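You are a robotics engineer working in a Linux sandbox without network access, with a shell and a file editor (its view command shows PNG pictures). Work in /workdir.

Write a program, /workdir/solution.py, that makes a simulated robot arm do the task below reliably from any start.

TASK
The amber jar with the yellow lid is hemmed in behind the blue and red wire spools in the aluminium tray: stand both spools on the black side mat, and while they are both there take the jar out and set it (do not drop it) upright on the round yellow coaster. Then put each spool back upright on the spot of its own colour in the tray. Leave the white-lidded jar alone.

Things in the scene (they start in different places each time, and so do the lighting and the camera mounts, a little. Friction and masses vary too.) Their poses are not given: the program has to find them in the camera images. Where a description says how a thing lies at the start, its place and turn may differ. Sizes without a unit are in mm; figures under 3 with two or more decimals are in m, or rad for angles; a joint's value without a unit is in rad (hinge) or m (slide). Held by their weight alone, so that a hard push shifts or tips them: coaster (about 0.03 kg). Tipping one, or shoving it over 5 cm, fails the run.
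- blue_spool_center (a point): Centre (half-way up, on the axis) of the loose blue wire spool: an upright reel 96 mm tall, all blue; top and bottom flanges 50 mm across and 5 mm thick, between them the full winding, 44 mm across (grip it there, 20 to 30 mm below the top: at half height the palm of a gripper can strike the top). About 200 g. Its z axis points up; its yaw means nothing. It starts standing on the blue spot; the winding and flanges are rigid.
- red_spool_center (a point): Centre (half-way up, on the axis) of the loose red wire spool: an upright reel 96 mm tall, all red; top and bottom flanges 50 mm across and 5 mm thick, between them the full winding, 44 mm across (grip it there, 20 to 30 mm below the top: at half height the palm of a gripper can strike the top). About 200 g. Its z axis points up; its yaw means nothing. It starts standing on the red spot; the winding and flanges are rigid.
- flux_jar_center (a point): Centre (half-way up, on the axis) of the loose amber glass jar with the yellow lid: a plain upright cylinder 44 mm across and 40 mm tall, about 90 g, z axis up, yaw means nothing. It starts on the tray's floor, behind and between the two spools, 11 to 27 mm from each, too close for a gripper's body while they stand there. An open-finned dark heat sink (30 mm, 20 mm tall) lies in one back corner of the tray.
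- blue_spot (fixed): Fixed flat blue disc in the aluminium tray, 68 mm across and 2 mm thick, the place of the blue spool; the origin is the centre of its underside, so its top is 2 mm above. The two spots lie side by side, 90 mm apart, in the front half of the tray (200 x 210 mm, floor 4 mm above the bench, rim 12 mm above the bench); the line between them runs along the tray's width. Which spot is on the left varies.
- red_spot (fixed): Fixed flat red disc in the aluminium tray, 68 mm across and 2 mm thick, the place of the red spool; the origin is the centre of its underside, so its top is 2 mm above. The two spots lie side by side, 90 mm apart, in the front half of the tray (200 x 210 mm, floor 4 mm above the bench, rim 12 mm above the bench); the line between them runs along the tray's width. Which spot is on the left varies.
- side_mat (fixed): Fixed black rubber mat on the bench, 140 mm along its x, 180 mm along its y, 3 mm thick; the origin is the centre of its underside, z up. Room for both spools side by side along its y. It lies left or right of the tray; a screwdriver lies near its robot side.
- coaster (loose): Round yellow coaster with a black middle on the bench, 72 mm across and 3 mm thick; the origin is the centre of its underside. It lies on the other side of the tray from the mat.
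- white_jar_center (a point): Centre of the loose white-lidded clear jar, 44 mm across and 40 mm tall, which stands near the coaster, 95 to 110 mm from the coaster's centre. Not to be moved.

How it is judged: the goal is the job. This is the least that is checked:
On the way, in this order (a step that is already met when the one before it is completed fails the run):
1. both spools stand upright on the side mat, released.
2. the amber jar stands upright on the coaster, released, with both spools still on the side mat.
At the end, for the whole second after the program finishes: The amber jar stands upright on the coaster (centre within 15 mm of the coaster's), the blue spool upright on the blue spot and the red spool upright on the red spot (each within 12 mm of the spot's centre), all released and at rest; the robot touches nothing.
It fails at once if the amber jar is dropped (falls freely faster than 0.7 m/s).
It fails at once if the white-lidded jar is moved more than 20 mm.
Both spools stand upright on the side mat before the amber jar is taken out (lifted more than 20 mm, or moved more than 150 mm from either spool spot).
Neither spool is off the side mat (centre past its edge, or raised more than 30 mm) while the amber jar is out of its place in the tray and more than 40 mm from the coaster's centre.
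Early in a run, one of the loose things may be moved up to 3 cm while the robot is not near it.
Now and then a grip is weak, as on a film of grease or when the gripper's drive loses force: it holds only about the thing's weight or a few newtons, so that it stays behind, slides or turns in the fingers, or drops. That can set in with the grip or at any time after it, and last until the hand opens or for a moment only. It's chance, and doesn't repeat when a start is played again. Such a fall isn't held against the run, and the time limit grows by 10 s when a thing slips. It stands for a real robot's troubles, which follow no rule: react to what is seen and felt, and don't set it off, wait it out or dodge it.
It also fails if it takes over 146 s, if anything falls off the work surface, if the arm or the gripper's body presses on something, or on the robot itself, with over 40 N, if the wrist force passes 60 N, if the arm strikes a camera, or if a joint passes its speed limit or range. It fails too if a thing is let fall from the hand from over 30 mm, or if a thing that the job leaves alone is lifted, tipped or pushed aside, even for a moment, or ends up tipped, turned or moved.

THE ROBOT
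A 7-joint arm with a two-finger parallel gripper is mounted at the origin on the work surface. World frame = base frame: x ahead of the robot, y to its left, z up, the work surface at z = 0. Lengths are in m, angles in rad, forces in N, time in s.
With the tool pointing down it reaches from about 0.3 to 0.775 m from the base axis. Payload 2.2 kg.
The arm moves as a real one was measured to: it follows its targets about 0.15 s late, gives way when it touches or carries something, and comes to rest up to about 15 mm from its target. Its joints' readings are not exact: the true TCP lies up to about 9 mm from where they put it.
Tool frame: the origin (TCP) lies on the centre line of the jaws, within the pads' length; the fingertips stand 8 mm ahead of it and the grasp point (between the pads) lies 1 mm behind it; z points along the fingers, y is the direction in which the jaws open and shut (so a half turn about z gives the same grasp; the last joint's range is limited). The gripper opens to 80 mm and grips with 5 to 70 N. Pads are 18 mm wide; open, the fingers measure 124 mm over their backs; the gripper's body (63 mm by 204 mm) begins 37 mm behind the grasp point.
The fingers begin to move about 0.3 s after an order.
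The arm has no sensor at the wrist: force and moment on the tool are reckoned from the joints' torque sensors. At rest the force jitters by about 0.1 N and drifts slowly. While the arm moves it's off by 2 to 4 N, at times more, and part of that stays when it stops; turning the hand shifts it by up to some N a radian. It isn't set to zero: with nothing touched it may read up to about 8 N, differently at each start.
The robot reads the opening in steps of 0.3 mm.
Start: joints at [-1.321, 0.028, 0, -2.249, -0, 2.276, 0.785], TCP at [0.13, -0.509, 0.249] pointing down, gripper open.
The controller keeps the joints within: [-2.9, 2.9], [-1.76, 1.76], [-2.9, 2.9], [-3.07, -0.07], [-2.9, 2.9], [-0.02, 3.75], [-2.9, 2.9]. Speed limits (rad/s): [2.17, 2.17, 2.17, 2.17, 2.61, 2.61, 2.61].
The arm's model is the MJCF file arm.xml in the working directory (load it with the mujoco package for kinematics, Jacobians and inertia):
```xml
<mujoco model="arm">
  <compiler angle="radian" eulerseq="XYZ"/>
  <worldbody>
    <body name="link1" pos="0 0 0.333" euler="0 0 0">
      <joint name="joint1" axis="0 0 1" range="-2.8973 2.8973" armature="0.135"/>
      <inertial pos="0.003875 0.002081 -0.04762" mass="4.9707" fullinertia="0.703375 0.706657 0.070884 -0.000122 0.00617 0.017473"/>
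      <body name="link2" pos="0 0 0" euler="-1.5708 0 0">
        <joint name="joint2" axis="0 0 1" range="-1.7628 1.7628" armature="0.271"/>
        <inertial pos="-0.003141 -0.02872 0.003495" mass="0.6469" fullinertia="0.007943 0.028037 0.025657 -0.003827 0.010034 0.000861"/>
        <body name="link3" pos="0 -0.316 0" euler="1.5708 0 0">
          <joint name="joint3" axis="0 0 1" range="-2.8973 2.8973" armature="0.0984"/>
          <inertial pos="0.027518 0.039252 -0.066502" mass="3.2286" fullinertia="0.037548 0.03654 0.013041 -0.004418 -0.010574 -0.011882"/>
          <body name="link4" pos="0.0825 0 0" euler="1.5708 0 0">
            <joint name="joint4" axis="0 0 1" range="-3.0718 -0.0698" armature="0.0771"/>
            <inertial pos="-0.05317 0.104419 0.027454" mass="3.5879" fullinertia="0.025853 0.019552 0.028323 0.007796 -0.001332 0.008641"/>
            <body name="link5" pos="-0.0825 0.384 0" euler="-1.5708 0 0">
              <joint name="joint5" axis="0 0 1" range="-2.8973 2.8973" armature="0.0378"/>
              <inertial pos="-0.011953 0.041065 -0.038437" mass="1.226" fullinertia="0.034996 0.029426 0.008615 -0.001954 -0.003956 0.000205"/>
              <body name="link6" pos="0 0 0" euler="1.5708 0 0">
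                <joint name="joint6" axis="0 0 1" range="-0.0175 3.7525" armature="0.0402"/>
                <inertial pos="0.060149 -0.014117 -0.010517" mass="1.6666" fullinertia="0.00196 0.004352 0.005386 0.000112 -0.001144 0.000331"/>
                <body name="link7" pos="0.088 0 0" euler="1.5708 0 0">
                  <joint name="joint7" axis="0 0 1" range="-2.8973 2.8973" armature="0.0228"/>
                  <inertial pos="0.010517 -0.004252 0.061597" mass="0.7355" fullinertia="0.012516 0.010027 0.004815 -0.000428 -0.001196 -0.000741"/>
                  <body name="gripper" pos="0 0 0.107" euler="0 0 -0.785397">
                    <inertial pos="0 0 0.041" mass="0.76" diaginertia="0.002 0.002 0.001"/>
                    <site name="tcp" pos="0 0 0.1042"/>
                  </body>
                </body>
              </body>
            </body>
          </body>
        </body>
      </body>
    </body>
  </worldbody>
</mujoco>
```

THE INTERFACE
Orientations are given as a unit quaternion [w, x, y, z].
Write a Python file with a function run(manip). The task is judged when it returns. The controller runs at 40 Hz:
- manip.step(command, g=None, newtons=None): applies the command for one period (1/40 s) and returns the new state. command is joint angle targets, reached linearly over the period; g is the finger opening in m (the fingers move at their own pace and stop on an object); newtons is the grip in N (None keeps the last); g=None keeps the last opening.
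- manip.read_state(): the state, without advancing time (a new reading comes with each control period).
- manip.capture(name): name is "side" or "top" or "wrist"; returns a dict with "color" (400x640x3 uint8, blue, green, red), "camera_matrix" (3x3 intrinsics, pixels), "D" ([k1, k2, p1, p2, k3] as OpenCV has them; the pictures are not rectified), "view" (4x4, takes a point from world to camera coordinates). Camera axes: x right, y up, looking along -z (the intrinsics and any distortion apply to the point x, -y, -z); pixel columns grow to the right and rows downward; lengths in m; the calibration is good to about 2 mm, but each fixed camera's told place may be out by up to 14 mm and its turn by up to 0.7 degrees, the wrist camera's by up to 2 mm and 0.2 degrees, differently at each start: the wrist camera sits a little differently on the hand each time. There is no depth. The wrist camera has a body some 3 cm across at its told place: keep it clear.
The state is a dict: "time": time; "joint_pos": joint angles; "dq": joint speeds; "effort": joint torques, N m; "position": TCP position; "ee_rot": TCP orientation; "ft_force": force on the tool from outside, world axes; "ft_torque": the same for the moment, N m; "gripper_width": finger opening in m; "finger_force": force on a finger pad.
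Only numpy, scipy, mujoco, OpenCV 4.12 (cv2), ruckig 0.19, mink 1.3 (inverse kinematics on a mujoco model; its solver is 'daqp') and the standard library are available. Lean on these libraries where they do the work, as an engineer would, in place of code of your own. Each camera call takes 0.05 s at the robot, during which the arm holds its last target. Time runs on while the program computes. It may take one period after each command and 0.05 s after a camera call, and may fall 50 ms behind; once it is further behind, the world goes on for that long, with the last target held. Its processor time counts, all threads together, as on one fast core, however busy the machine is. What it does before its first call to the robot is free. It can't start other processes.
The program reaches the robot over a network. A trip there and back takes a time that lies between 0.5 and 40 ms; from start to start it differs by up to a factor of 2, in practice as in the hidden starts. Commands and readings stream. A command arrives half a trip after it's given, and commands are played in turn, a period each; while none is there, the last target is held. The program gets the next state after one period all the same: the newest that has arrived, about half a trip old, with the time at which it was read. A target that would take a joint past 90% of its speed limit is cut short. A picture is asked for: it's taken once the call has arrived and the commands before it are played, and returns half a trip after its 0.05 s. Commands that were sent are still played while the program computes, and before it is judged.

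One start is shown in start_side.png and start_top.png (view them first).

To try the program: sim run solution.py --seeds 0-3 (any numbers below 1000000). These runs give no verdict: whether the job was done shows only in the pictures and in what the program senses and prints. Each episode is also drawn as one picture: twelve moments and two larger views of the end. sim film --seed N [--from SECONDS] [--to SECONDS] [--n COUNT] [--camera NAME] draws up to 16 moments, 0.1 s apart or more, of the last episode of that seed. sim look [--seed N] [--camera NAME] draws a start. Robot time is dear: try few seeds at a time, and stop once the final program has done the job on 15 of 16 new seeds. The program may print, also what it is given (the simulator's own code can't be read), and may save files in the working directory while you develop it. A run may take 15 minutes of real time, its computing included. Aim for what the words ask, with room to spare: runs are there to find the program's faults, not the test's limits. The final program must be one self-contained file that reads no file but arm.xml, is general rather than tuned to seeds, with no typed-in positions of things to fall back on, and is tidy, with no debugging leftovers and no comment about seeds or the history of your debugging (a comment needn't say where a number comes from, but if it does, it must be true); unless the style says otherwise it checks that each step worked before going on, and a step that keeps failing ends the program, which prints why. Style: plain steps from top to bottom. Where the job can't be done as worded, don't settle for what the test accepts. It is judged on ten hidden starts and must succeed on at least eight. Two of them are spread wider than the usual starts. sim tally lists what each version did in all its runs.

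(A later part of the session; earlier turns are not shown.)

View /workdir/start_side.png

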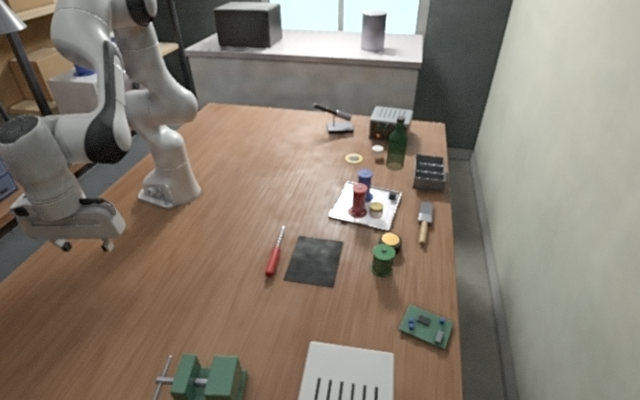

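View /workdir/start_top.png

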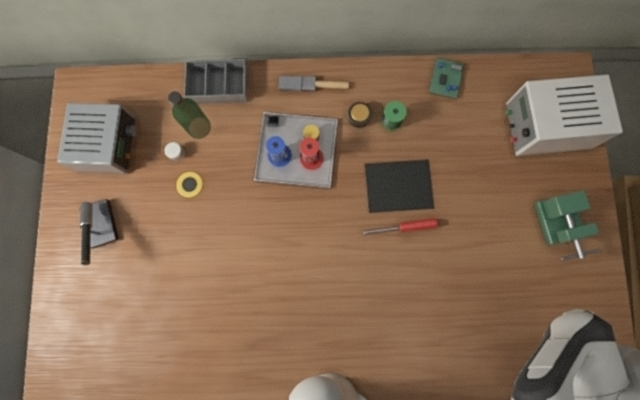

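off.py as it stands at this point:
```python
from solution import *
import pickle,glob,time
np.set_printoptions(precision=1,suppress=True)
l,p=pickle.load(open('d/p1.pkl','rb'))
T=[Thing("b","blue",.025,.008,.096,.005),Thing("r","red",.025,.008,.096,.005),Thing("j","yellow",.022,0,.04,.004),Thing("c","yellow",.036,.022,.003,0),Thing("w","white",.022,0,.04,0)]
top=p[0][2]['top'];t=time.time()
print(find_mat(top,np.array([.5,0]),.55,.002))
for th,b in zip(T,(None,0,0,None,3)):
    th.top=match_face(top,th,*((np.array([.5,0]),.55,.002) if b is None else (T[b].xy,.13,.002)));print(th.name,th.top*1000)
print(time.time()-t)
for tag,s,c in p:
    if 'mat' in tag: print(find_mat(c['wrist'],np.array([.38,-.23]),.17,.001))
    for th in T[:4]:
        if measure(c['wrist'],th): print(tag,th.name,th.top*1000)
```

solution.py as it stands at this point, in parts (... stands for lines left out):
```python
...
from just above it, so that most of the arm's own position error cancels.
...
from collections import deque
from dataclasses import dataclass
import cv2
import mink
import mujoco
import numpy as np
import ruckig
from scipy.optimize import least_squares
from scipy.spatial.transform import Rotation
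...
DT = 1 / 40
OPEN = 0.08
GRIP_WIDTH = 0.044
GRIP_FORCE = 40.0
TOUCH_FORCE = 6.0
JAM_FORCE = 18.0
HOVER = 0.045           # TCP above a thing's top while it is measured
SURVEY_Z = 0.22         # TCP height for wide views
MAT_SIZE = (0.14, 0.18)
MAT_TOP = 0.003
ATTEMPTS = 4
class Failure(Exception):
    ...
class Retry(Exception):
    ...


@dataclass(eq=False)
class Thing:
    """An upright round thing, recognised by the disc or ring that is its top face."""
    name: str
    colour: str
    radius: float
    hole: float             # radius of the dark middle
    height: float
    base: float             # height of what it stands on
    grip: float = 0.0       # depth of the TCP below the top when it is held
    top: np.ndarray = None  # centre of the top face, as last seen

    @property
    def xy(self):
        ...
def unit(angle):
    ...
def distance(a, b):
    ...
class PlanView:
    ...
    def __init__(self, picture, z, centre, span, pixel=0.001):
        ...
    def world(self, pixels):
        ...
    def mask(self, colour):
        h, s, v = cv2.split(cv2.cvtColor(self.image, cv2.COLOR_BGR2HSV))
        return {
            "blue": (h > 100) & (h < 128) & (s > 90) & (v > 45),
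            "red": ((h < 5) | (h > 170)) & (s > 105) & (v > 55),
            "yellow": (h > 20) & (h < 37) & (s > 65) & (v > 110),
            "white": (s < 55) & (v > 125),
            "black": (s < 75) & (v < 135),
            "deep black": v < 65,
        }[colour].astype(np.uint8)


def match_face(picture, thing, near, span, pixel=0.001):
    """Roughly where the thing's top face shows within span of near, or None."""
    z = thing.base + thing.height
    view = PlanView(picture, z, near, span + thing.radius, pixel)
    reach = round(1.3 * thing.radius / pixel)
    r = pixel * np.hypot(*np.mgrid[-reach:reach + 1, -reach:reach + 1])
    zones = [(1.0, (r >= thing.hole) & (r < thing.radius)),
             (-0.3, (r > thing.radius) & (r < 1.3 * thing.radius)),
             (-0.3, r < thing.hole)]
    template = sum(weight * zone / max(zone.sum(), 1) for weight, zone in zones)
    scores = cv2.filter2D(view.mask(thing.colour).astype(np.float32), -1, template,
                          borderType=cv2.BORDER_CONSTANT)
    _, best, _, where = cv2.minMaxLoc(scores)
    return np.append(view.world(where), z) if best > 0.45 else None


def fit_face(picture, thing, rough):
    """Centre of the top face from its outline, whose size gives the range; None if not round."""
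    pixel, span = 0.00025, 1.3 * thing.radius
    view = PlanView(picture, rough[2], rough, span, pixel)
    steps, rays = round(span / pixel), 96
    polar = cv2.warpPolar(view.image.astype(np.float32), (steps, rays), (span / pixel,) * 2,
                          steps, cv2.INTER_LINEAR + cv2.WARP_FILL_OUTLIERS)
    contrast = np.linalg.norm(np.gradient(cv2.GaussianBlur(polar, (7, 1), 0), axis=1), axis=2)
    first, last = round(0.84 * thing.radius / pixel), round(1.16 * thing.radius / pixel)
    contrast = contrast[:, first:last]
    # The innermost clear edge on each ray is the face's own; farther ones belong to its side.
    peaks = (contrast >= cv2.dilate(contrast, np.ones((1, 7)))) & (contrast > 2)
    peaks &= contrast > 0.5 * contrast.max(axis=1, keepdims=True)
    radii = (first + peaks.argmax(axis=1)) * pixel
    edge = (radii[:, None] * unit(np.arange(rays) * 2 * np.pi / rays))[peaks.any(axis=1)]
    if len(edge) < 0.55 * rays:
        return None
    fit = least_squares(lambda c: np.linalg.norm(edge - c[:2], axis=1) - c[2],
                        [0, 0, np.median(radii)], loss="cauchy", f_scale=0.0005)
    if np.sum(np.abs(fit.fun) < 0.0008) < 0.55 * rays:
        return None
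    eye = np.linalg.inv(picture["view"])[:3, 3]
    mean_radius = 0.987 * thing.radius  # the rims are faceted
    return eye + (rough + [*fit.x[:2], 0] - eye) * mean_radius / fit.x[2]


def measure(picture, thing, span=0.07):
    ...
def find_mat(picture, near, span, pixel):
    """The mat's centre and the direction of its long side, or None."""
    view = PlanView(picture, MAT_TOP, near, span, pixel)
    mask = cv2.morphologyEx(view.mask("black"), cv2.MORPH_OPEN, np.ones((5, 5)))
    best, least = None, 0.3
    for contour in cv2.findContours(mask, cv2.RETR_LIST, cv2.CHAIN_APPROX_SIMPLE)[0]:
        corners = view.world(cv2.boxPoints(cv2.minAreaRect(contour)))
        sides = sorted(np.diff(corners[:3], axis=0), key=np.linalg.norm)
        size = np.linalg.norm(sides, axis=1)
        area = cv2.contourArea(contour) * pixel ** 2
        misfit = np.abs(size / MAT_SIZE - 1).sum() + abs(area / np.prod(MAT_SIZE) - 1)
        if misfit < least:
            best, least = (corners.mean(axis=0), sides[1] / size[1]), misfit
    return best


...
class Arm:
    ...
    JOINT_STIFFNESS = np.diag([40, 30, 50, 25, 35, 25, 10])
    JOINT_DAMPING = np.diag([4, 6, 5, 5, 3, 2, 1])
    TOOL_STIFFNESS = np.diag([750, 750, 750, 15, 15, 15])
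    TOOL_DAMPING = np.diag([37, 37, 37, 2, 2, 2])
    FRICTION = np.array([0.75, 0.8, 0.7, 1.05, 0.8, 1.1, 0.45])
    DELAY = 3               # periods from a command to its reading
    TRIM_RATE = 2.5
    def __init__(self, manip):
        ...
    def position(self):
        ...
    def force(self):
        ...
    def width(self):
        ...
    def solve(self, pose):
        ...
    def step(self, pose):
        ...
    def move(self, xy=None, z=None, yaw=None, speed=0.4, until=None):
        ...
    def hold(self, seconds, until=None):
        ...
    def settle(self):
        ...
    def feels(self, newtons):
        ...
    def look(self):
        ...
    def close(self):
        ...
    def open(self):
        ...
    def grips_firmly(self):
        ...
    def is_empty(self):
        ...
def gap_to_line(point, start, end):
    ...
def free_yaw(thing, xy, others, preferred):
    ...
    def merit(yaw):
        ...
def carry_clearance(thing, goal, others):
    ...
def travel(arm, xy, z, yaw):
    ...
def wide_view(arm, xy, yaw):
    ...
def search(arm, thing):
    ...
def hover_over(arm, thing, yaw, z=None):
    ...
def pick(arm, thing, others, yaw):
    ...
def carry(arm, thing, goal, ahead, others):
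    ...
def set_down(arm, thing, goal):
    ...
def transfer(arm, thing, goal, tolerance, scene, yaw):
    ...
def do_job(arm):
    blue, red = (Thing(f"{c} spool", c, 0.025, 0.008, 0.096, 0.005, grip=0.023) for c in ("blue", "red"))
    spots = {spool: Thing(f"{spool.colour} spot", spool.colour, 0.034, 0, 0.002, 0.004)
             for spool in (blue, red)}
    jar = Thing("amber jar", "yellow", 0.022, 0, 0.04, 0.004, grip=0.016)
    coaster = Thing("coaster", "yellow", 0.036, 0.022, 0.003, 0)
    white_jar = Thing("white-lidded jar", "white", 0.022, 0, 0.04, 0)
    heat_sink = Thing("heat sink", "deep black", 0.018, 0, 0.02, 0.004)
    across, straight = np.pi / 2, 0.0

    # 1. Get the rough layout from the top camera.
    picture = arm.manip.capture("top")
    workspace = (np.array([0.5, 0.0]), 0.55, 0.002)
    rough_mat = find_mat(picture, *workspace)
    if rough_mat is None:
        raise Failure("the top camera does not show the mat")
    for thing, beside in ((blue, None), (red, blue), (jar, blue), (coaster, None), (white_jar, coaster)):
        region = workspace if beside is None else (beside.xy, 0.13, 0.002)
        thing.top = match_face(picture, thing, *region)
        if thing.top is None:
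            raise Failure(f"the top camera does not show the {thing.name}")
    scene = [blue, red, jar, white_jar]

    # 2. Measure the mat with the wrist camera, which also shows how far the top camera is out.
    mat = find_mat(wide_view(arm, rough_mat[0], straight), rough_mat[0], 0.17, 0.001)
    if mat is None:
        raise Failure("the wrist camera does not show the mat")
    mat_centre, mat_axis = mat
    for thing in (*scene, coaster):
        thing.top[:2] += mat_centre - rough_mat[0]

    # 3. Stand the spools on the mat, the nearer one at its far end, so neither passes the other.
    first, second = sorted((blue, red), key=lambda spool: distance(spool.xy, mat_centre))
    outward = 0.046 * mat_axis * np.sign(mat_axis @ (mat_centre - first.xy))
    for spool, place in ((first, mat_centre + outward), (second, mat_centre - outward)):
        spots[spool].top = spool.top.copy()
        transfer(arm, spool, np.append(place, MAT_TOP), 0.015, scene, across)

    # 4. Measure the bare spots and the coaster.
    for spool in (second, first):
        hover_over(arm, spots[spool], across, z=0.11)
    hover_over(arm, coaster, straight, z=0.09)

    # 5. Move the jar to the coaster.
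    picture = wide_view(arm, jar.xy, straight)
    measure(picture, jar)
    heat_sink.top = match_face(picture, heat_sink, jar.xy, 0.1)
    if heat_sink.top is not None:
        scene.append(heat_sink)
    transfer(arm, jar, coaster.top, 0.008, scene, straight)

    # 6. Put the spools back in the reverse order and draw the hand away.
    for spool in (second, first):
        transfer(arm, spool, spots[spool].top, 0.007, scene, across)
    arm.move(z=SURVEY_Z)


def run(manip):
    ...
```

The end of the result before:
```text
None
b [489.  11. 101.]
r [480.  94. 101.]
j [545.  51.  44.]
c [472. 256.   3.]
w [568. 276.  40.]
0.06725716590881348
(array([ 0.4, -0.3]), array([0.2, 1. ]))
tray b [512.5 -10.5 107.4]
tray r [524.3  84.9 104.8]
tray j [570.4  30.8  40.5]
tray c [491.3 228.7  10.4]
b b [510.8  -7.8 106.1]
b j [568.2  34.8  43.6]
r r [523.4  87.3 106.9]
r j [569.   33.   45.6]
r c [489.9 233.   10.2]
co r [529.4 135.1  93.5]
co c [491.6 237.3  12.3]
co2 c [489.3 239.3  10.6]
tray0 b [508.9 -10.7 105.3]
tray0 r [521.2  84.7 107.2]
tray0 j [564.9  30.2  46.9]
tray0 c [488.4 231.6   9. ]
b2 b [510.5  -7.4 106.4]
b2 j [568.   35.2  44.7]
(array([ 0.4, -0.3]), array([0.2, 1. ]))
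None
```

```bash
cd /workdir; cat > off2.py <<'E'
from solution import *
import pickle
l,p=pickle.load(open('d/p1.pkl','rb'));P={t:c for t,s,c in p}
v=PlanView(P['start']['top'],.003,np.array([.5,0]),.55,.002)
I=[v.image,cv2.cvtColor(v.mask('black')*255,8)]
print(cv2.cvtColor(P['start']['top']['color'],cv2.COLOR_BGR2HSV)[250,368:386].T)
for t,z,c,s in (('r',.044,(.569,.033),.03),('tray0',.044,(.565,.03),.03),('b2',.101,(.511,-.005),.03),('co2',.003,(.487,.239),.04)):
    I.append(PlanView(P[t]['wrist'],z,np.array(c),s,.0001).image)
I=[cv2.resize(i,(550,550)) for i in I]
cv2.imwrite('m.png',np.vstack([np.hstack(I[:3]),np.hstack(I[3:])]))
E
python off2.py
```

View /workdir/m.png

```text
[[ 12  12  12  12  12  12  12  12  12  15  13  18  23  20  23  30  23  23]
 [114 114 114 110 108  99  94 100  91  57  36  29  21  14  21  15  20  19]
 [150 150 147 148 144 137 120  79  56  54  50  44  48  53  48  52  52  54]]
```

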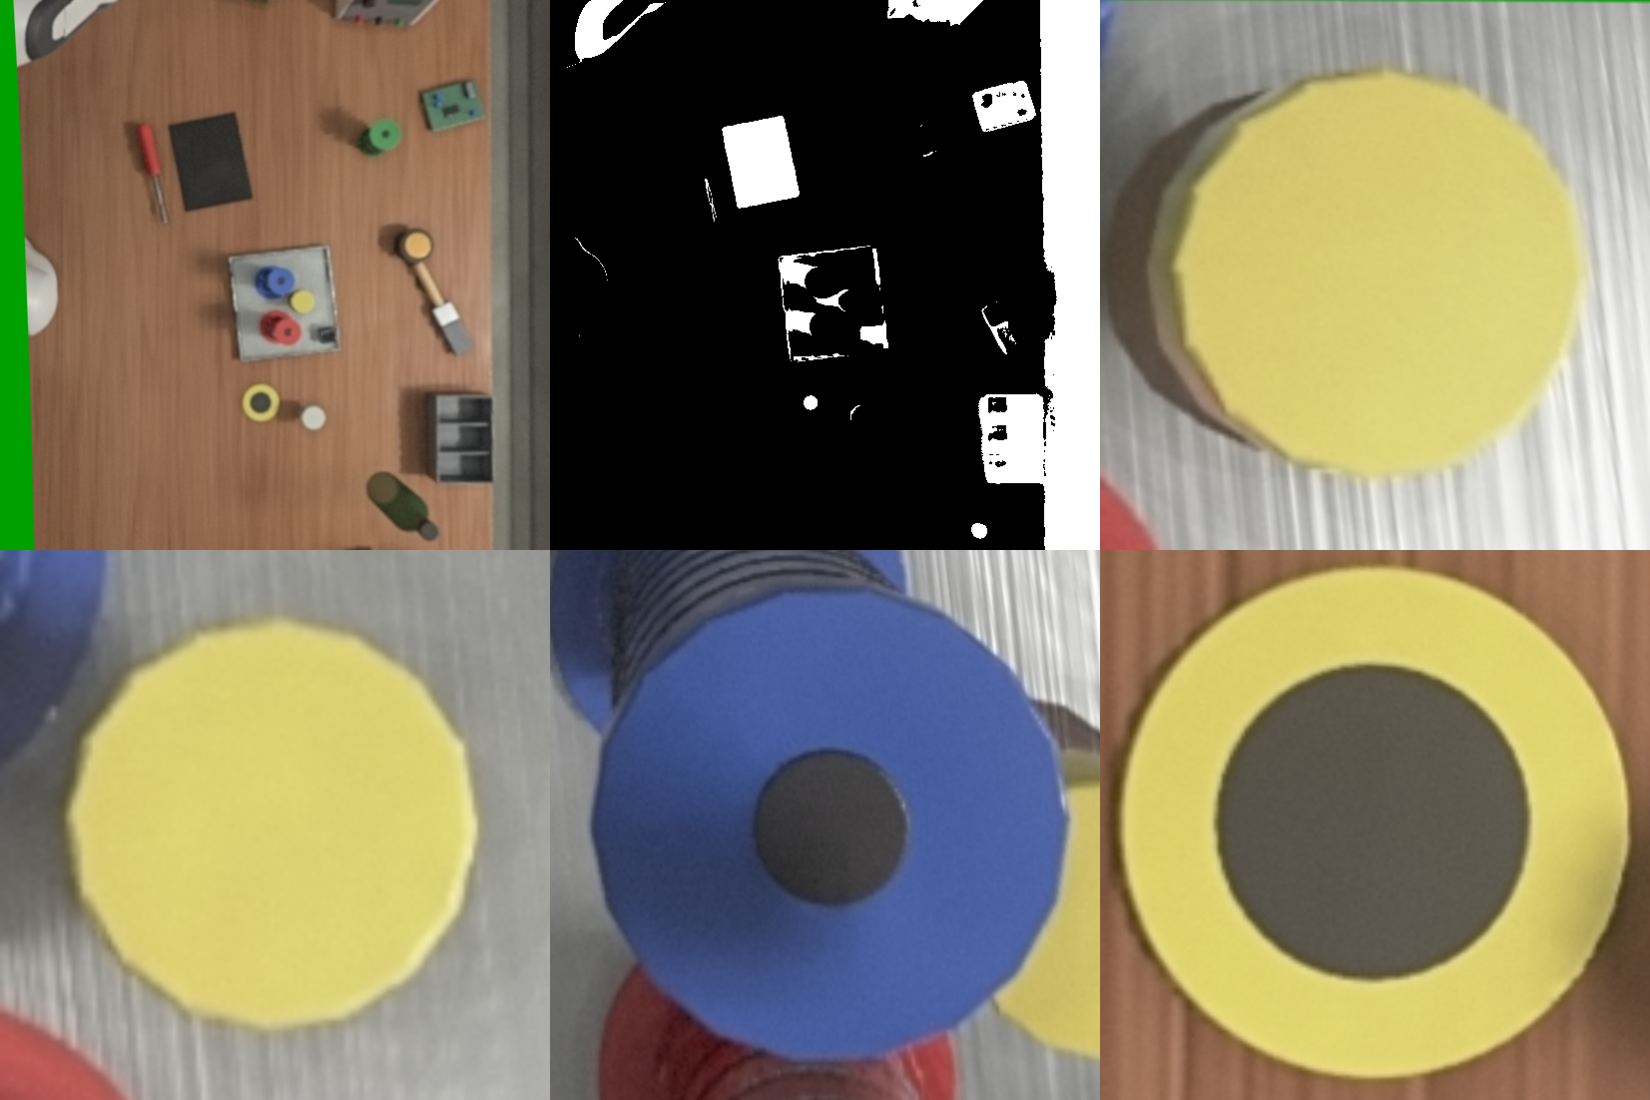

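```bash
cd /workdir; python - <<'E'
s=open('solution.py').read()
a=s.index('    mask = cv2.morphologyEx(view.mask("black")'); b=s.index('        corners = view.world(cv2.boxPoints')
s=s[:a]+'''    grey = np.ptp(view.image, axis=2) < 30
    brightness = view.image.max(axis=2)
    contours = []
    for darkest_rest in (60, 80, 100, 120, 140):
        mask = (grey & (brightness < darkest_rest)).astype(np.uint8)
        mask = cv2.morphologyEx(mask, cv2.MORPH_OPEN, np.ones((7, 7)))
        contours += cv2.findContours(mask, cv2.RETR_LIST, cv2.CHAIN_APPROX_SIMPLE)[0]
    best, least = None, 0.35
    for contour in contours:
'''+s[b:]
s=s.replace('darkest_rest','threshold')
s=s.replace('''            "black": (s < 75) & (v < 135),
            "deep black": v < 65,''','''            "black": v < 65,''').replace('"deep black"','"black"')
s=s.replace('''    mean_radius = 0.987 * thing.radius  # the rims are faceted
''','').replace('* mean_radius /','* thing.radius /')
s=s.replace('c, 0.025, 0.008','c, 0.0247, 0.008').replace('"yellow", 0.022, 0,','"yellow", 0.0215, 0,')
s=s.replace("    radius: float\n","    radius: float           # mean radius of the face's outline\n")
open('solution.py','w').write(s)
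E
python off.py | head -1
cat > go.sh <<'E'
cat solution.py dbg_tail.py > dbg.py; sim run dbg.py --seeds $1
E
sh go.sh 1
```

```text
(array([ 0.4, -0.2]), array([0.2, 1. ]))
seed 1: ran (74.51 s, 0.1 s of it while the program computed)
  peaks (forces smoothed over 0.04 s; joint_speed as a share of its limit): {'wrist_N': 6.06, 'joint_speed': 0.81}
  printed:
    13.1 transfer blue spool None top [ 373.8 -301.   103.8] tcp [ 373.6 -302.2  143.1] yaw 91 w 79.9 err [0.2 1.1]
    25.2 transfer red spool None top [ 391.4 -211.3  104.6] tcp [ 391.3 -211.6  142.9] yaw 97 w 79.9 err [0.1 0.5]
    48.4 transfer amber jar None top [489.3 239.   45.3] tcp [487.6 238.8  92.5] yaw 16 w 79.9 err [1.5 0.2]
    60.6 transfer red spool None top [521.   80.4 106.2] tcp [520.2  81.5 150.4] yaw 94 w 79.9 err [ 0.9 -1. ]
    72.2 transfer blue spool None top [509.8 -10.7 105.7] tcp [509.6  -9.1 151.1] yaw 89 w 79.9 err [ 0.5 -1.9]
    Done.
    log 21705
seed 1 drawn, picture: /workdir/pics/film_4_1.png
1 run
```

View /workdir/pics/film_4_1.png

```bash
cd /workdir; cat > lg.py <<'E'
import pickle,sys,cv2,numpy as np
np.set_printoptions(precision=1,suppress=True,linewidth=200)
L,P,E=pickle.load(open(f'd/r{sys.argv[1]}.pkl','rb'));a,b,n=map(float,sys.argv[2:5])
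for e in E:
    if a<=float(e.split()[0])<=b: print(e)
for k,s in enumerate(L):
    if n and a<=s['time']<=b and k%n==0: print(f"{s['time']:.2f}",s['position']*1000,(s['position']-L[k-4]['p'][:3])*1000,s['ft_force'],f"{s['g']} w{s['gripper_width']*1000:.1f} f{s['finger_force']:.1f}")
I=[cv2.putText(p['color'].copy(),f'{t:.1f}',(5,25),0,.9,(0,255,0),2) for t,_,p in P if a<=t<=b][:20]
if I:
    c=3 if len(I)<=9 else 4
    I+=[I[0]*0]*(-len(I)%c); im=np.vstack([np.hstack(I[k:k+c]) for k in range(0,len(I),c)]); cv2.imwrite('m.png',cv2.resize(im,None,fx=2.5/c,fy=2.5/c,interpolation=3))
E
python lg.py 21705 4.5 13 4; python lg.py 21705 0 100 0; python -c "
import pickle,numpy as np
L,P,E=pickle.load(open('d/r21705.pkl','rb'));d=abs(np.array([s['dq'] for s in L]));print(d.max(0),[L[i]['time'] for i in d.argmax(0)])"
```

View /workdir/m.png

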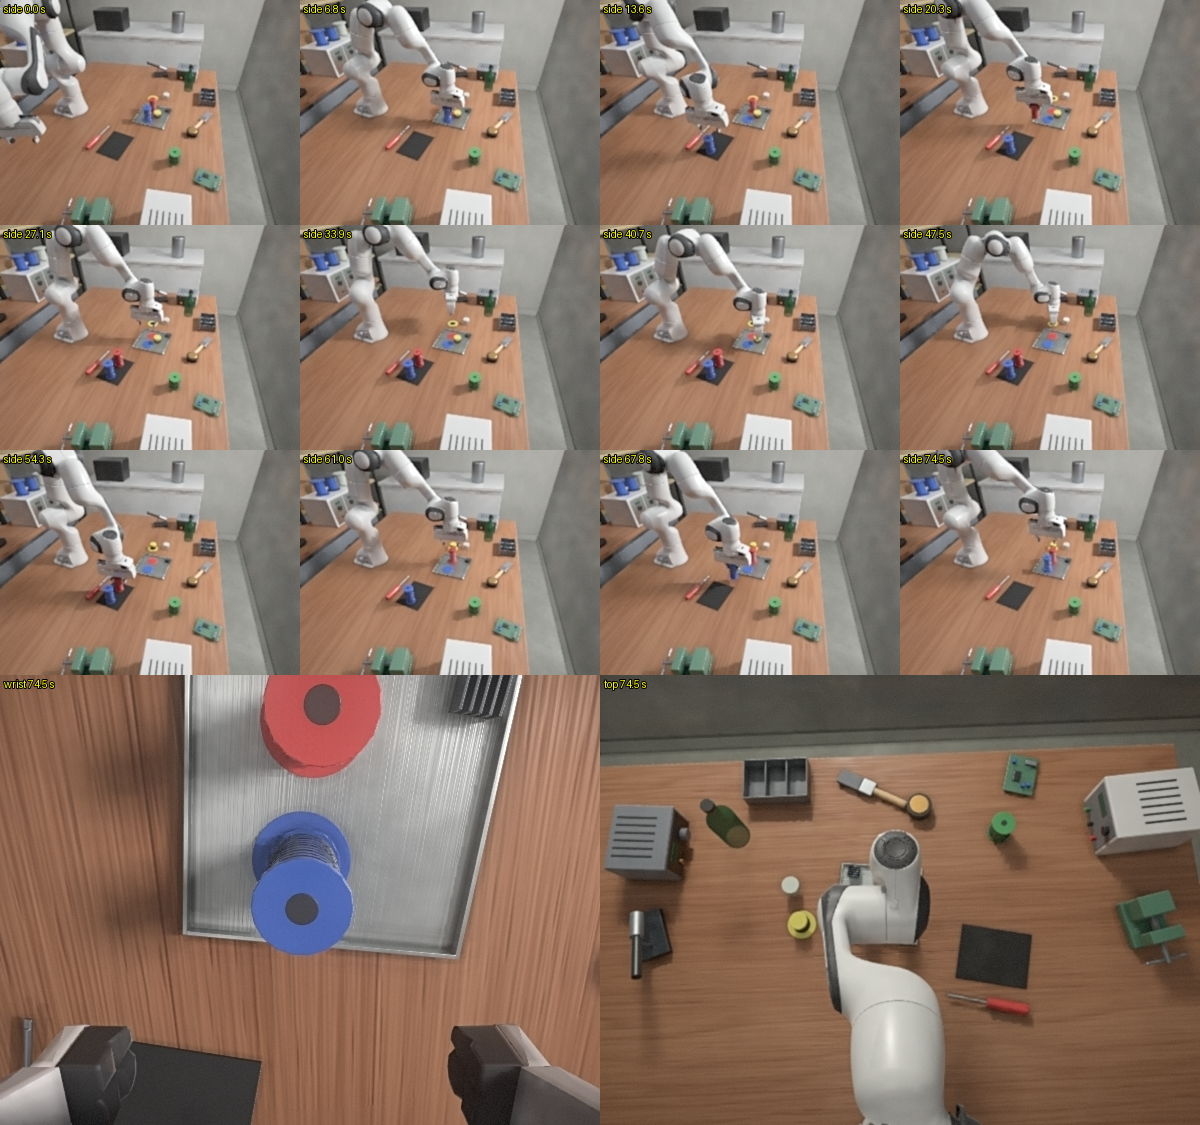

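```text
6.5 pick blue spool -9.798480418693047e-05 top [508.2 -12.  105.7] tcp [509.2 -11.9  82. ] yaw 89 w 43.3
9.2 carry blue spool None top [ 373.6 -301.2  105.7] tcp [ 373.6 -301.2  143.5] yaw 91 w 43.3
12.9 set_down blue spool None top [ 373.6 -301.2  105.7] tcp [ 374.2 -302.4  142.9] yaw 91 w 79.9
4.58 [509.  -11.8 144.9] [ 0.8  0.2 -1.1] [-4.6  5.9 -1.8] 0.08 w79.9 f0.0
4.68 [508.2 -11.8 142.8] [-0.   0.2 -1.6] [-4.9  5.9 -0.5] 0.08 w79.9 f0.0
4.78 [506.3 -11.7 136.4] [-1.9  0.2 -1.7] [-4.3  6.3  0.3] 0.08 w79.9 f0.0
4.88 [505.2 -11.7 129.3] [-3.   0.3 -0.9] [-3.6  4.9  1.9] 0.08 w79.9 f0.0
4.98 [505.3 -11.7 122.6] [-2.9  0.3  0.5] [-4.1  3.7  1.2] 0.08 w79.9 f0.0
5.08 [505.  -11.7 115.1] [-3.2  0.2  1. ] [-4.4  5.6  1.1] 0.08 w79.9 f0.0
5.18 [505.4 -11.7 107.2] [-2.8  0.2  1. ] [-4.2  6.3  2.6] 0.08 w79.9 f0.0
5.28 [506.8 -11.8  99. ] [-1.4  0.2  0.8] [-3.8  6.7  1. ] 0.08 w79.9 f0.0
5.38 [508.1 -11.8  90.4] [-0.1  0.2  0.3] [-4.1  5.8  1.3] 0.08 w79.9 f0.0
5.48 [509.  -11.8  83.8] [ 0.8  0.1 -0.3] [-4.4  4.9  0.7] 0.08 w79.9 f0.0
5.58 [509.1 -11.8  81.9] [ 0.9  0.1 -0.8] [-4.7  5.   1. ] 0.08 w79.9 f0.0
5.68 [509.2 -11.8  82. ] [ 1.   0.1 -0.7] [-4.6  5.1  1.5] 0.0 w79.9 f0.0
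5.78 [509.2 -11.8  82. ] [ 1.   0.1 -0.7] [-4.7  4.9  1.4] 0.0 w79.9 f0.0
5.88 [509.2 -11.9  82. ] [ 1.   0.1 -0.7] [-4.9  4.9  1.4] 0.0 w79.9 f0.0
5.98 [509.2 -11.8  82. ] [ 1.   0.1 -0.7] [-5.   4.9  1.5] 0.0 w77.9 f0.0
6.08 [509.2 -11.8  82. ] [ 1.   0.1 -0.7] [-4.9  4.9  1.5] 0.0 w69.2 f0.0
6.18 [509.2 -11.8  82. ] [ 1.   0.1 -0.7] [-5.   4.9  1.4] 0.0 w59.2 f0.0
6.28 [509.2 -11.8  82. ] [ 1.   0.1 -0.7] [-5.2  5.   1.3] 0.0 w49.5 f0.0
6.38 [509.2 -11.9  82. ] [ 1.1  0.1 -0.7] [-5.6  4.8  1.2] 0.0 w43.3 f39.9
6.48 [509.2 -11.9  82. ] [ 1.   0.1 -0.7] [-5.4  4.9  0.8] 0.0 w43.3 f39.9
6.58 [509.2 -11.9  82. ] [ 1.   0.1 -0.7] [-5.4  5.   0.9] 0.0 w43.3 f39.9
6.68 [509.4 -11.9  82.3] [ 1.2  0.  -0.7] [-5.4  4.9 -1.9] 0.0 w43.3 f39.9
6.78 [510.  -12.2  86.1] [ 1.8 -0.2 -1.1] [-4.6  5.2 -4. ] 0.0 w43.3 f39.9
6.88 [509.9 -12.3  95.5] [ 1.7 -0.4 -1.6] [-3.5  6.1 -5. ] 0.0 w43.3 f39.9
6.98 [509.6 -12.4 107.6] [ 1.4 -0.4 -1.5] [-2.2  5.9 -3.5] 0.0 w43.3 f39.9
7.08 [509.3 -12.4 120.4] [ 1.1 -0.4 -0.7] [-3.5  4.  -4.8] 0.0 w43.3 f39.9
7.18 [508.5 -12.3 132.6] [ 0.3 -0.4 -0.3] [-5.1  5.3 -4.5] 0.0 w43.3 f39.9
7.28 [507.7 -12.3 141.1] [-0.5 -0.3 -0.2] [-4.8  4.6 -3. ] 0.0 w43.3 f39.9
7.38 [507.5 -12.3 143.7] [-0.7 -0.3  0. ] [-4.9  4.3 -3. ] 0.0 w43.3 f39.9
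7.48 [507.1 -12.6 143.5] [-1.  -0.6 -0.2] [-4.4  5.8 -2.9] 0.0 w43.3 f39.9
7.58 [504.7 -17.1 142.6] [-2.2 -2.3 -1.1] [-3.5  7.2 -2.3] 0.0 w43.3 f39.9
7.68 [499.1 -28.5 142.1] [-3.2 -3.8 -1.6] [-1.9  7.  -2.6] 0.0 w43.3 f39.9
7.78 [490.5 -46.1 142.5] [-3.5 -3.5 -1.2] [-2.7  6.2 -1.6] 0.0 w43.3 f39.9
7.88 [480.9 -66.2 143.5] [-3.  -2.  -0.2] [-2.8  5.4 -3.5] 0.0 w43.3 f39.9
7.98 [471.5 -86.8 144.3] [-2.2 -0.6  0.6] [-1.6  5.5 -1.3] 0.0 w43.3 f39.9
8.08 [ 462.1 -108.2  144.7] [-1.4  0.1  1. ] [-3.7  7.3 -2.1] 0.0 w43.3 f39.9
8.18 [ 452.5 -130.1  144.5] [-0.9  0.2  0.8] [-2.9  6.1 -2.2] 0.0 w43.3 f39.9
8.28 [ 442.6 -152.3  144.1] [-0.5 -0.1  0.4] [-4.7  5.4 -1.9] 0.0 w43.3 f39.9
8.38 [ 432.6 -174.6  143.7] [-0.3 -0.3 -0. ] [-3.8  7.  -2.3] 0.0 w43.3 f39.9
8.48 [ 422.8 -196.7  143.6] [ 0.1 -0.4 -0.1] [-3.   6.6 -1.8] 0.0 w43.3 f39.9
8.58 [ 413.4 -218.8  144.5] [ 0.8 -0.6  0.8] [-4.   6.3 -3.6] 0.0 w43.3 f39.9
8.68 [ 404.  -241.1  145.8] [ 1.7 -0.9  2.1] [-3.4  5.7 -2.9] 0.0 w43.3 f39.9
8.78 [ 394.1 -263.3  146.1] [ 1.9 -1.1  2.4] [-3.1  8.1 -2.9] 0.0 w43.3 f39.9
8.88 [ 384.3 -283.2  145.2] [ 1.5 -0.8  1.5] [-4.5  4.9 -2. ] 0.0 w43.3 f39.9
8.98 [ 377.1 -296.2  144.1] [ 0.6 -0.2  0.4] [-4.8  5.5 -4.1] 0.0 w43.3 f39.9
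9.08 [ 373.9 -300.9  143.6] [-0.1  0.5 -0.1] [-3.2  5.  -3.9] 0.0 w43.3 f39.9
9.18 [ 373.5 -301.3  143.5] [-0.2  0.8 -0.2] [-2.8  5.1 -3.2] 0.0 w43.3 f39.9
9.28 [ 373.7 -301.   143.5] [-0.   1.  -0.2] [-3.2  5.5 -3.2] 0.0 w43.3 f39.9
9.38 [ 374.1 -301.3  143. ] [ 0.4  0.8 -0.4] [-3.6  5.  -2.3] 0.0 w43.3 f39.9
9.48 [ 373.7 -301.   138.2] [ 0.   1.  -1.3] [-2.8  3.7 -2. ] 0.0 w43.3 f39.9
9.58 [ 372.6 -300.1  130.9] [-1.1  2.  -1.8] [-4.3  6.2 -1.4] 0.0 w43.3 f39.9
9.68 [ 372.4 -299.9  124.7] [-1.3  2.1 -1. ] [-2.9  5.5 -0.8] 0.0 w43.3 f39.9
9.78 [ 372.2 -299.7  118.6] [-1.5  2.3 -0.1] [-5.6  5.1 -0.4] 0.0 w43.3 f39.9
9.88 [ 372.1 -299.6  112.2] [-1.6  2.4  0.5] [-5.9  5.2 -2.1] 0.0 w43.3 f39.9
9.98 [ 372.8 -300.2  105.6] [-0.9  1.8  0.9] [-5.7  4.6 -3. ] 0.0 w43.3 f39.9
10.08 [ 373.9 -301.1   98.9] [0.2 0.9 0.9] [-3.6  4.6 -2. ] 0.0 w43.3 f39.9
10.18 [ 374.6 -301.7   94.7] [0.9 0.4 0.4] [-2.7  4.7 -1.6] 0.0 w43.3 f39.9
10.28 [ 374.4 -301.6   93.7] [ 0.7  0.4 -0.3] [-3.1  4.4 -1.8] 0.0 w43.3 f39.9
10.38 [ 374.2 -301.7   92.6] [ 0.5  0.3 -0.2] [-3.2  4.5 -1.3] 0.0 w43.3 f39.9
10.48 [ 374.  -301.7   90.7] [ 0.3  0.3 -0.4] [-2.5  5.2 -0.5] 0.0 w43.3 f39.9
10.58 [ 373.9 -301.8   88.7] [ 0.2  0.3 -0.5] [-2.8  5.7 -1.5] 0.0 w43.3 f39.9
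10.68 [ 373.9 -301.8   86.9] [ 0.2  0.2 -0.5] [-2.9  5.1 -1.7] 0.0 w43.3 f39.9
10.78 [ 374.  -301.9   85.3] [ 0.3  0.1 -0.3] [-2.4  4.9 -1.4] 0.0 w43.3 f39.9
10.88 [ 374.1 -302.    83.6] [ 0.4  0.  -0.2] [-1.6  5.1 -1.5] 0.0 w43.3 f39.9
10.98 [ 374.1 -302.    81.9] [ 0.4  0.  -0.1] [-2.3  5.4 -1.7] 0.0 w43.3 f39.9
11.08 [ 374.1 -302.    80.2] [ 0.4  0.  -0.1] [-2.2  5.9 -1.9] 0.0 w43.3 f39.9
11.18 [ 374.2 -302.1   78.9] [ 0.5 -0.1  0.5] [-4.6  7.3  3.5] 0.0 w43.3 f39.9
11.28 [ 374.2 -302.3   79. ] [ 0.5 -0.2  2.3] [-4.   6.8  3.1] 0.0 w43.3 f39.9
11.38 [ 374.3 -302.3   79.2] [ 0.6 -0.3  2.2] [-2.1  5.1 -2.4] 0.0 w43.3 f39.9
11.48 [ 374.3 -302.4   79.4] [ 0.6 -0.4  0.7] [-2.4  4.9 -2.7] 0.08 w43.3 f39.9
11.58 [ 374.3 -302.4   79.3] [ 0.6 -0.4  0.4] [-1.9  4.9 -2.4] 0.08 w43.3 f39.9
11.68 [ 374.3 -302.4   79.4] [ 0.6 -0.4  0.4] [-2.4  4.7 -2.9] 0.08 w43.3 f39.9
11.78 [ 374.3 -302.4   79.4] [ 0.6 -0.4  0.4] [-2.4  4.9 -2.4] 0.08 w43.9 f0.7
11.88 [ 374.4 -302.5   79.4] [ 0.7 -0.5  0.5] [-2.5  4.5 -0.7] 0.08 w51.9 f0.0
11.98 [ 374.4 -302.5   79.4] [ 0.7 -0.5  0.5] [-2.3  4.4 -0.6] 0.08 w61.6 f0.0
12.08 [ 374.4 -302.5   79.4] [ 0.7 -0.5  0.5] [-2.4  4.1 -0.5] 0.08 w71.6 f0.0
12.18 [ 374.4 -302.5   79.4] [ 0.7 -0.5  0.5] [-2.4  4.2 -0.6] 0.08 w78.9 f0.0
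12.28 [ 374.5 -302.6   79.7] [ 0.8 -0.6  0.4] [-2.7  4.4 -0.9] 0.08 w79.9 f0.0
12.38 [ 375.6 -303.4   84. ] [ 1.9 -1.4  0.6] [-3.4  4.2 -3.3] 0.08 w79.9 f0.0
12.48 [ 376.4 -304.1   95. ] [ 2.7 -2.1  0.4] [-4.3  5.6 -1.1] 0.08 w79.9 f0.0
12.58 [ 376.5 -304.2  109.3] [ 2.8 -2.2  0.1] [-4.2  6.8 -0.8] 0.08 w79.9 f0.0
12.68 [ 376.  -303.8  123.9] [ 2.3 -1.8 -0.2] [-4.7  5.8  0.2] 0.08 w79.9 f0.0
12.78 [ 374.9 -303.   136.2] [ 1.2 -0.9 -0.7] [-6.1  5.5 -1.1] 0.08 w79.9 f0.0
12.88 [ 374.2 -302.4  142.3] [ 0.6 -0.4 -0.8] [-4.   5.5 -1.4] 0.08 w79.9 f0.0
12.98 [ 374.2 -302.5  143.6] [ 0.5 -0.5 -0.4] [-3.5  5.3 -2. ] 0.08 w79.9 f0.0
3.7 measure blue spool True top [508.2 -12.  105.7] tcp [500.9 -20.  146.8] yaw 88 w 79.9
6.5 pick blue spool -9.798480418693047e-05 top [508.2 -12.  105.7] tcp [509.2 -11.9  82. ] yaw 89 w 43.3
9.2 carry blue spool None top [ 373.6 -301.2  105.7] tcp [ 373.6 -301.2  143.5] yaw 91 w 43.3
12.9 set_down blue spool None top [ 373.6 -301.2  105.7] tcp [ 374.2 -302.4  142.9] yaw 91 w 79.9
13.1 measure blue spool True top [ 373.8 -301.   103.8] tcp [ 373.6 -302.2  143.1] yaw 91 w 79.9
13.1 transfer blue spool None top [ 373.8 -301.   103.8] tcp [ 373.6 -302.2  143.1] yaw 91 w 79.9 err [0.2 1.1]
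15.0 measure red spool True top [521.   83.9 106.4] tcp [492.2  61.2 145.5] yaw 92 w 79.9
15.8 measure red spool True top [521.2  83.9 106.9] tcp [520.9  83.2 146.7] yaw 92 w 79.9
18.4 pick red spool -1.3428560761161216e-05 top [521.2  83.9 106.9] tcp [522.2  84.   83.7] yaw 94 w 43.3
21.3 carry red spool None top [ 392.3 -211.8  106.9] tcp [ 392.3 -211.8  145.9] yaw 97 w 43.3
25.0 set_down red spool None top [ 392.3 -211.8  106.9] tcp [ 392.2 -212.1  142.4] yaw 97 w 79.9
25.2 measure red spool True top [ 391.4 -211.3  104.6] tcp [ 391.3 -211.6  142.9] yaw 97 w 79.9
25.2 transfer red spool None top [ 391.4 -211.3  104.6] tcp [ 391.3 -211.6  142.9] yaw 97 w 79.9 err [0.1 0.5]
27.5 measure red spot True top [519.9  81.9  10.4] tcp [491.   62.1 111.9] yaw 90 w 79.9
29.6 measure red spot True top [520.1  81.4  10.4] tcp [520.2  81.6 111.6] yaw 90 w 79.9
31.9 measure blue spot True top [509.3  -8.8  11.2] tcp [501.7 -18.3 111.3] yaw 90 w 79.9
35.2 measure coaster True top [487.8 238.9   7.8] tcp [483.2 224.5  91.2] yaw -0 w 79.9
37.3 measure amber jar True top [568.3  27.   57.5] tcp [573.4  21.5 220.7] yaw -0 w 79.9
39.1 measure amber jar True top [561.3  30.5  47. ] tcp [570.   27.1  89.2] yaw 18 w 79.9
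42.3 pick amber jar -0.0002636377467711922 top [561.3  30.5  47. ] tcp [561.4  30.9  30.7] yaw 18 w 43.3
44.7 carry amber jar None top [487.7 237.7  47. ] tcp [487.7 237.7  60.7] yaw 16 w 43.3
48.1 set_down amber jar None top [487.7 237.7  47. ] tcp [487.9 238.9  91.6] yaw 16 w 79.9
48.4 measure amber jar True top [489.3 239.   45.3] tcp [487.6 238.8  92.5] yaw 16 w 79.9
48.4 transfer amber jar None top [489.3 239.   45.3] tcp [487.6 238.8  92.5] yaw 16 w 79.9 err [1.5 0.2]
51.6 measure red spool True top [ 391.3 -211.3  104.5] tcp [ 391.7 -211.1  145.3] yaw 92 w 79.9
54.7 pick red spool -8.849649898467224e-06 top [ 391.3 -211.3  104.5] tcp [ 391.5 -211.3   81.3] yaw 92 w 43.3
57.2 carry red spool None top [520.2  80.6 104.5] tcp [520.2  80.6 110.2] yaw 94 w 43.3
60.4 set_down red spool None top [520.2  80.6 104.5] tcp [520.7  81.7 150.2] yaw 94 w 79.9
60.6 measure red spool True top [521.   80.4 106.2] tcp [520.2  81.5 150.4] yaw 94 w 79.9
60.6 transfer red spool None top [521.   80.4 106.2] tcp [520.2  81.5 150.4] yaw 94 w 79.9 err [ 0.9 -1. ]
63.0 measure blue spool True top [ 373.9 -300.7  104.3] tcp [ 374.7 -300.9  144.9] yaw 91 w 79.9
66.1 pick blue spool 0.00023330311699078406 top [ 373.9 -300.7  104.3] tcp [ 374.1 -300.9   81.1] yaw 91 w 43.3
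68.6 carry blue spool None top [509.4 -10.  104.3] tcp [509.4 -10.  110.4] yaw 89 w 43.3
71.9 set_down blue spool None top [509.4 -10.  104.3] tcp [510.3  -8.9 150.9] yaw 89 w 79.9
72.2 measure blue spool True top [509.8 -10.7 105.7] tcp [509.6  -9.1 151.1] yaw 89 w 79.9
72.2 transfer blue spool None top [509.8 -10.7 105.7] tcp [509.6  -9.1 151.1] yaw 89 w 79.9 err [ 0.5 -1.9]
[0.95511142 0.4532563  0.05053079 0.62284993 0.01528286 0.45839509
 2.1234464 ] [50.3083, 49.7333, 43.125, 49.7083, 58.6583, 24.775, 50.3333]
```

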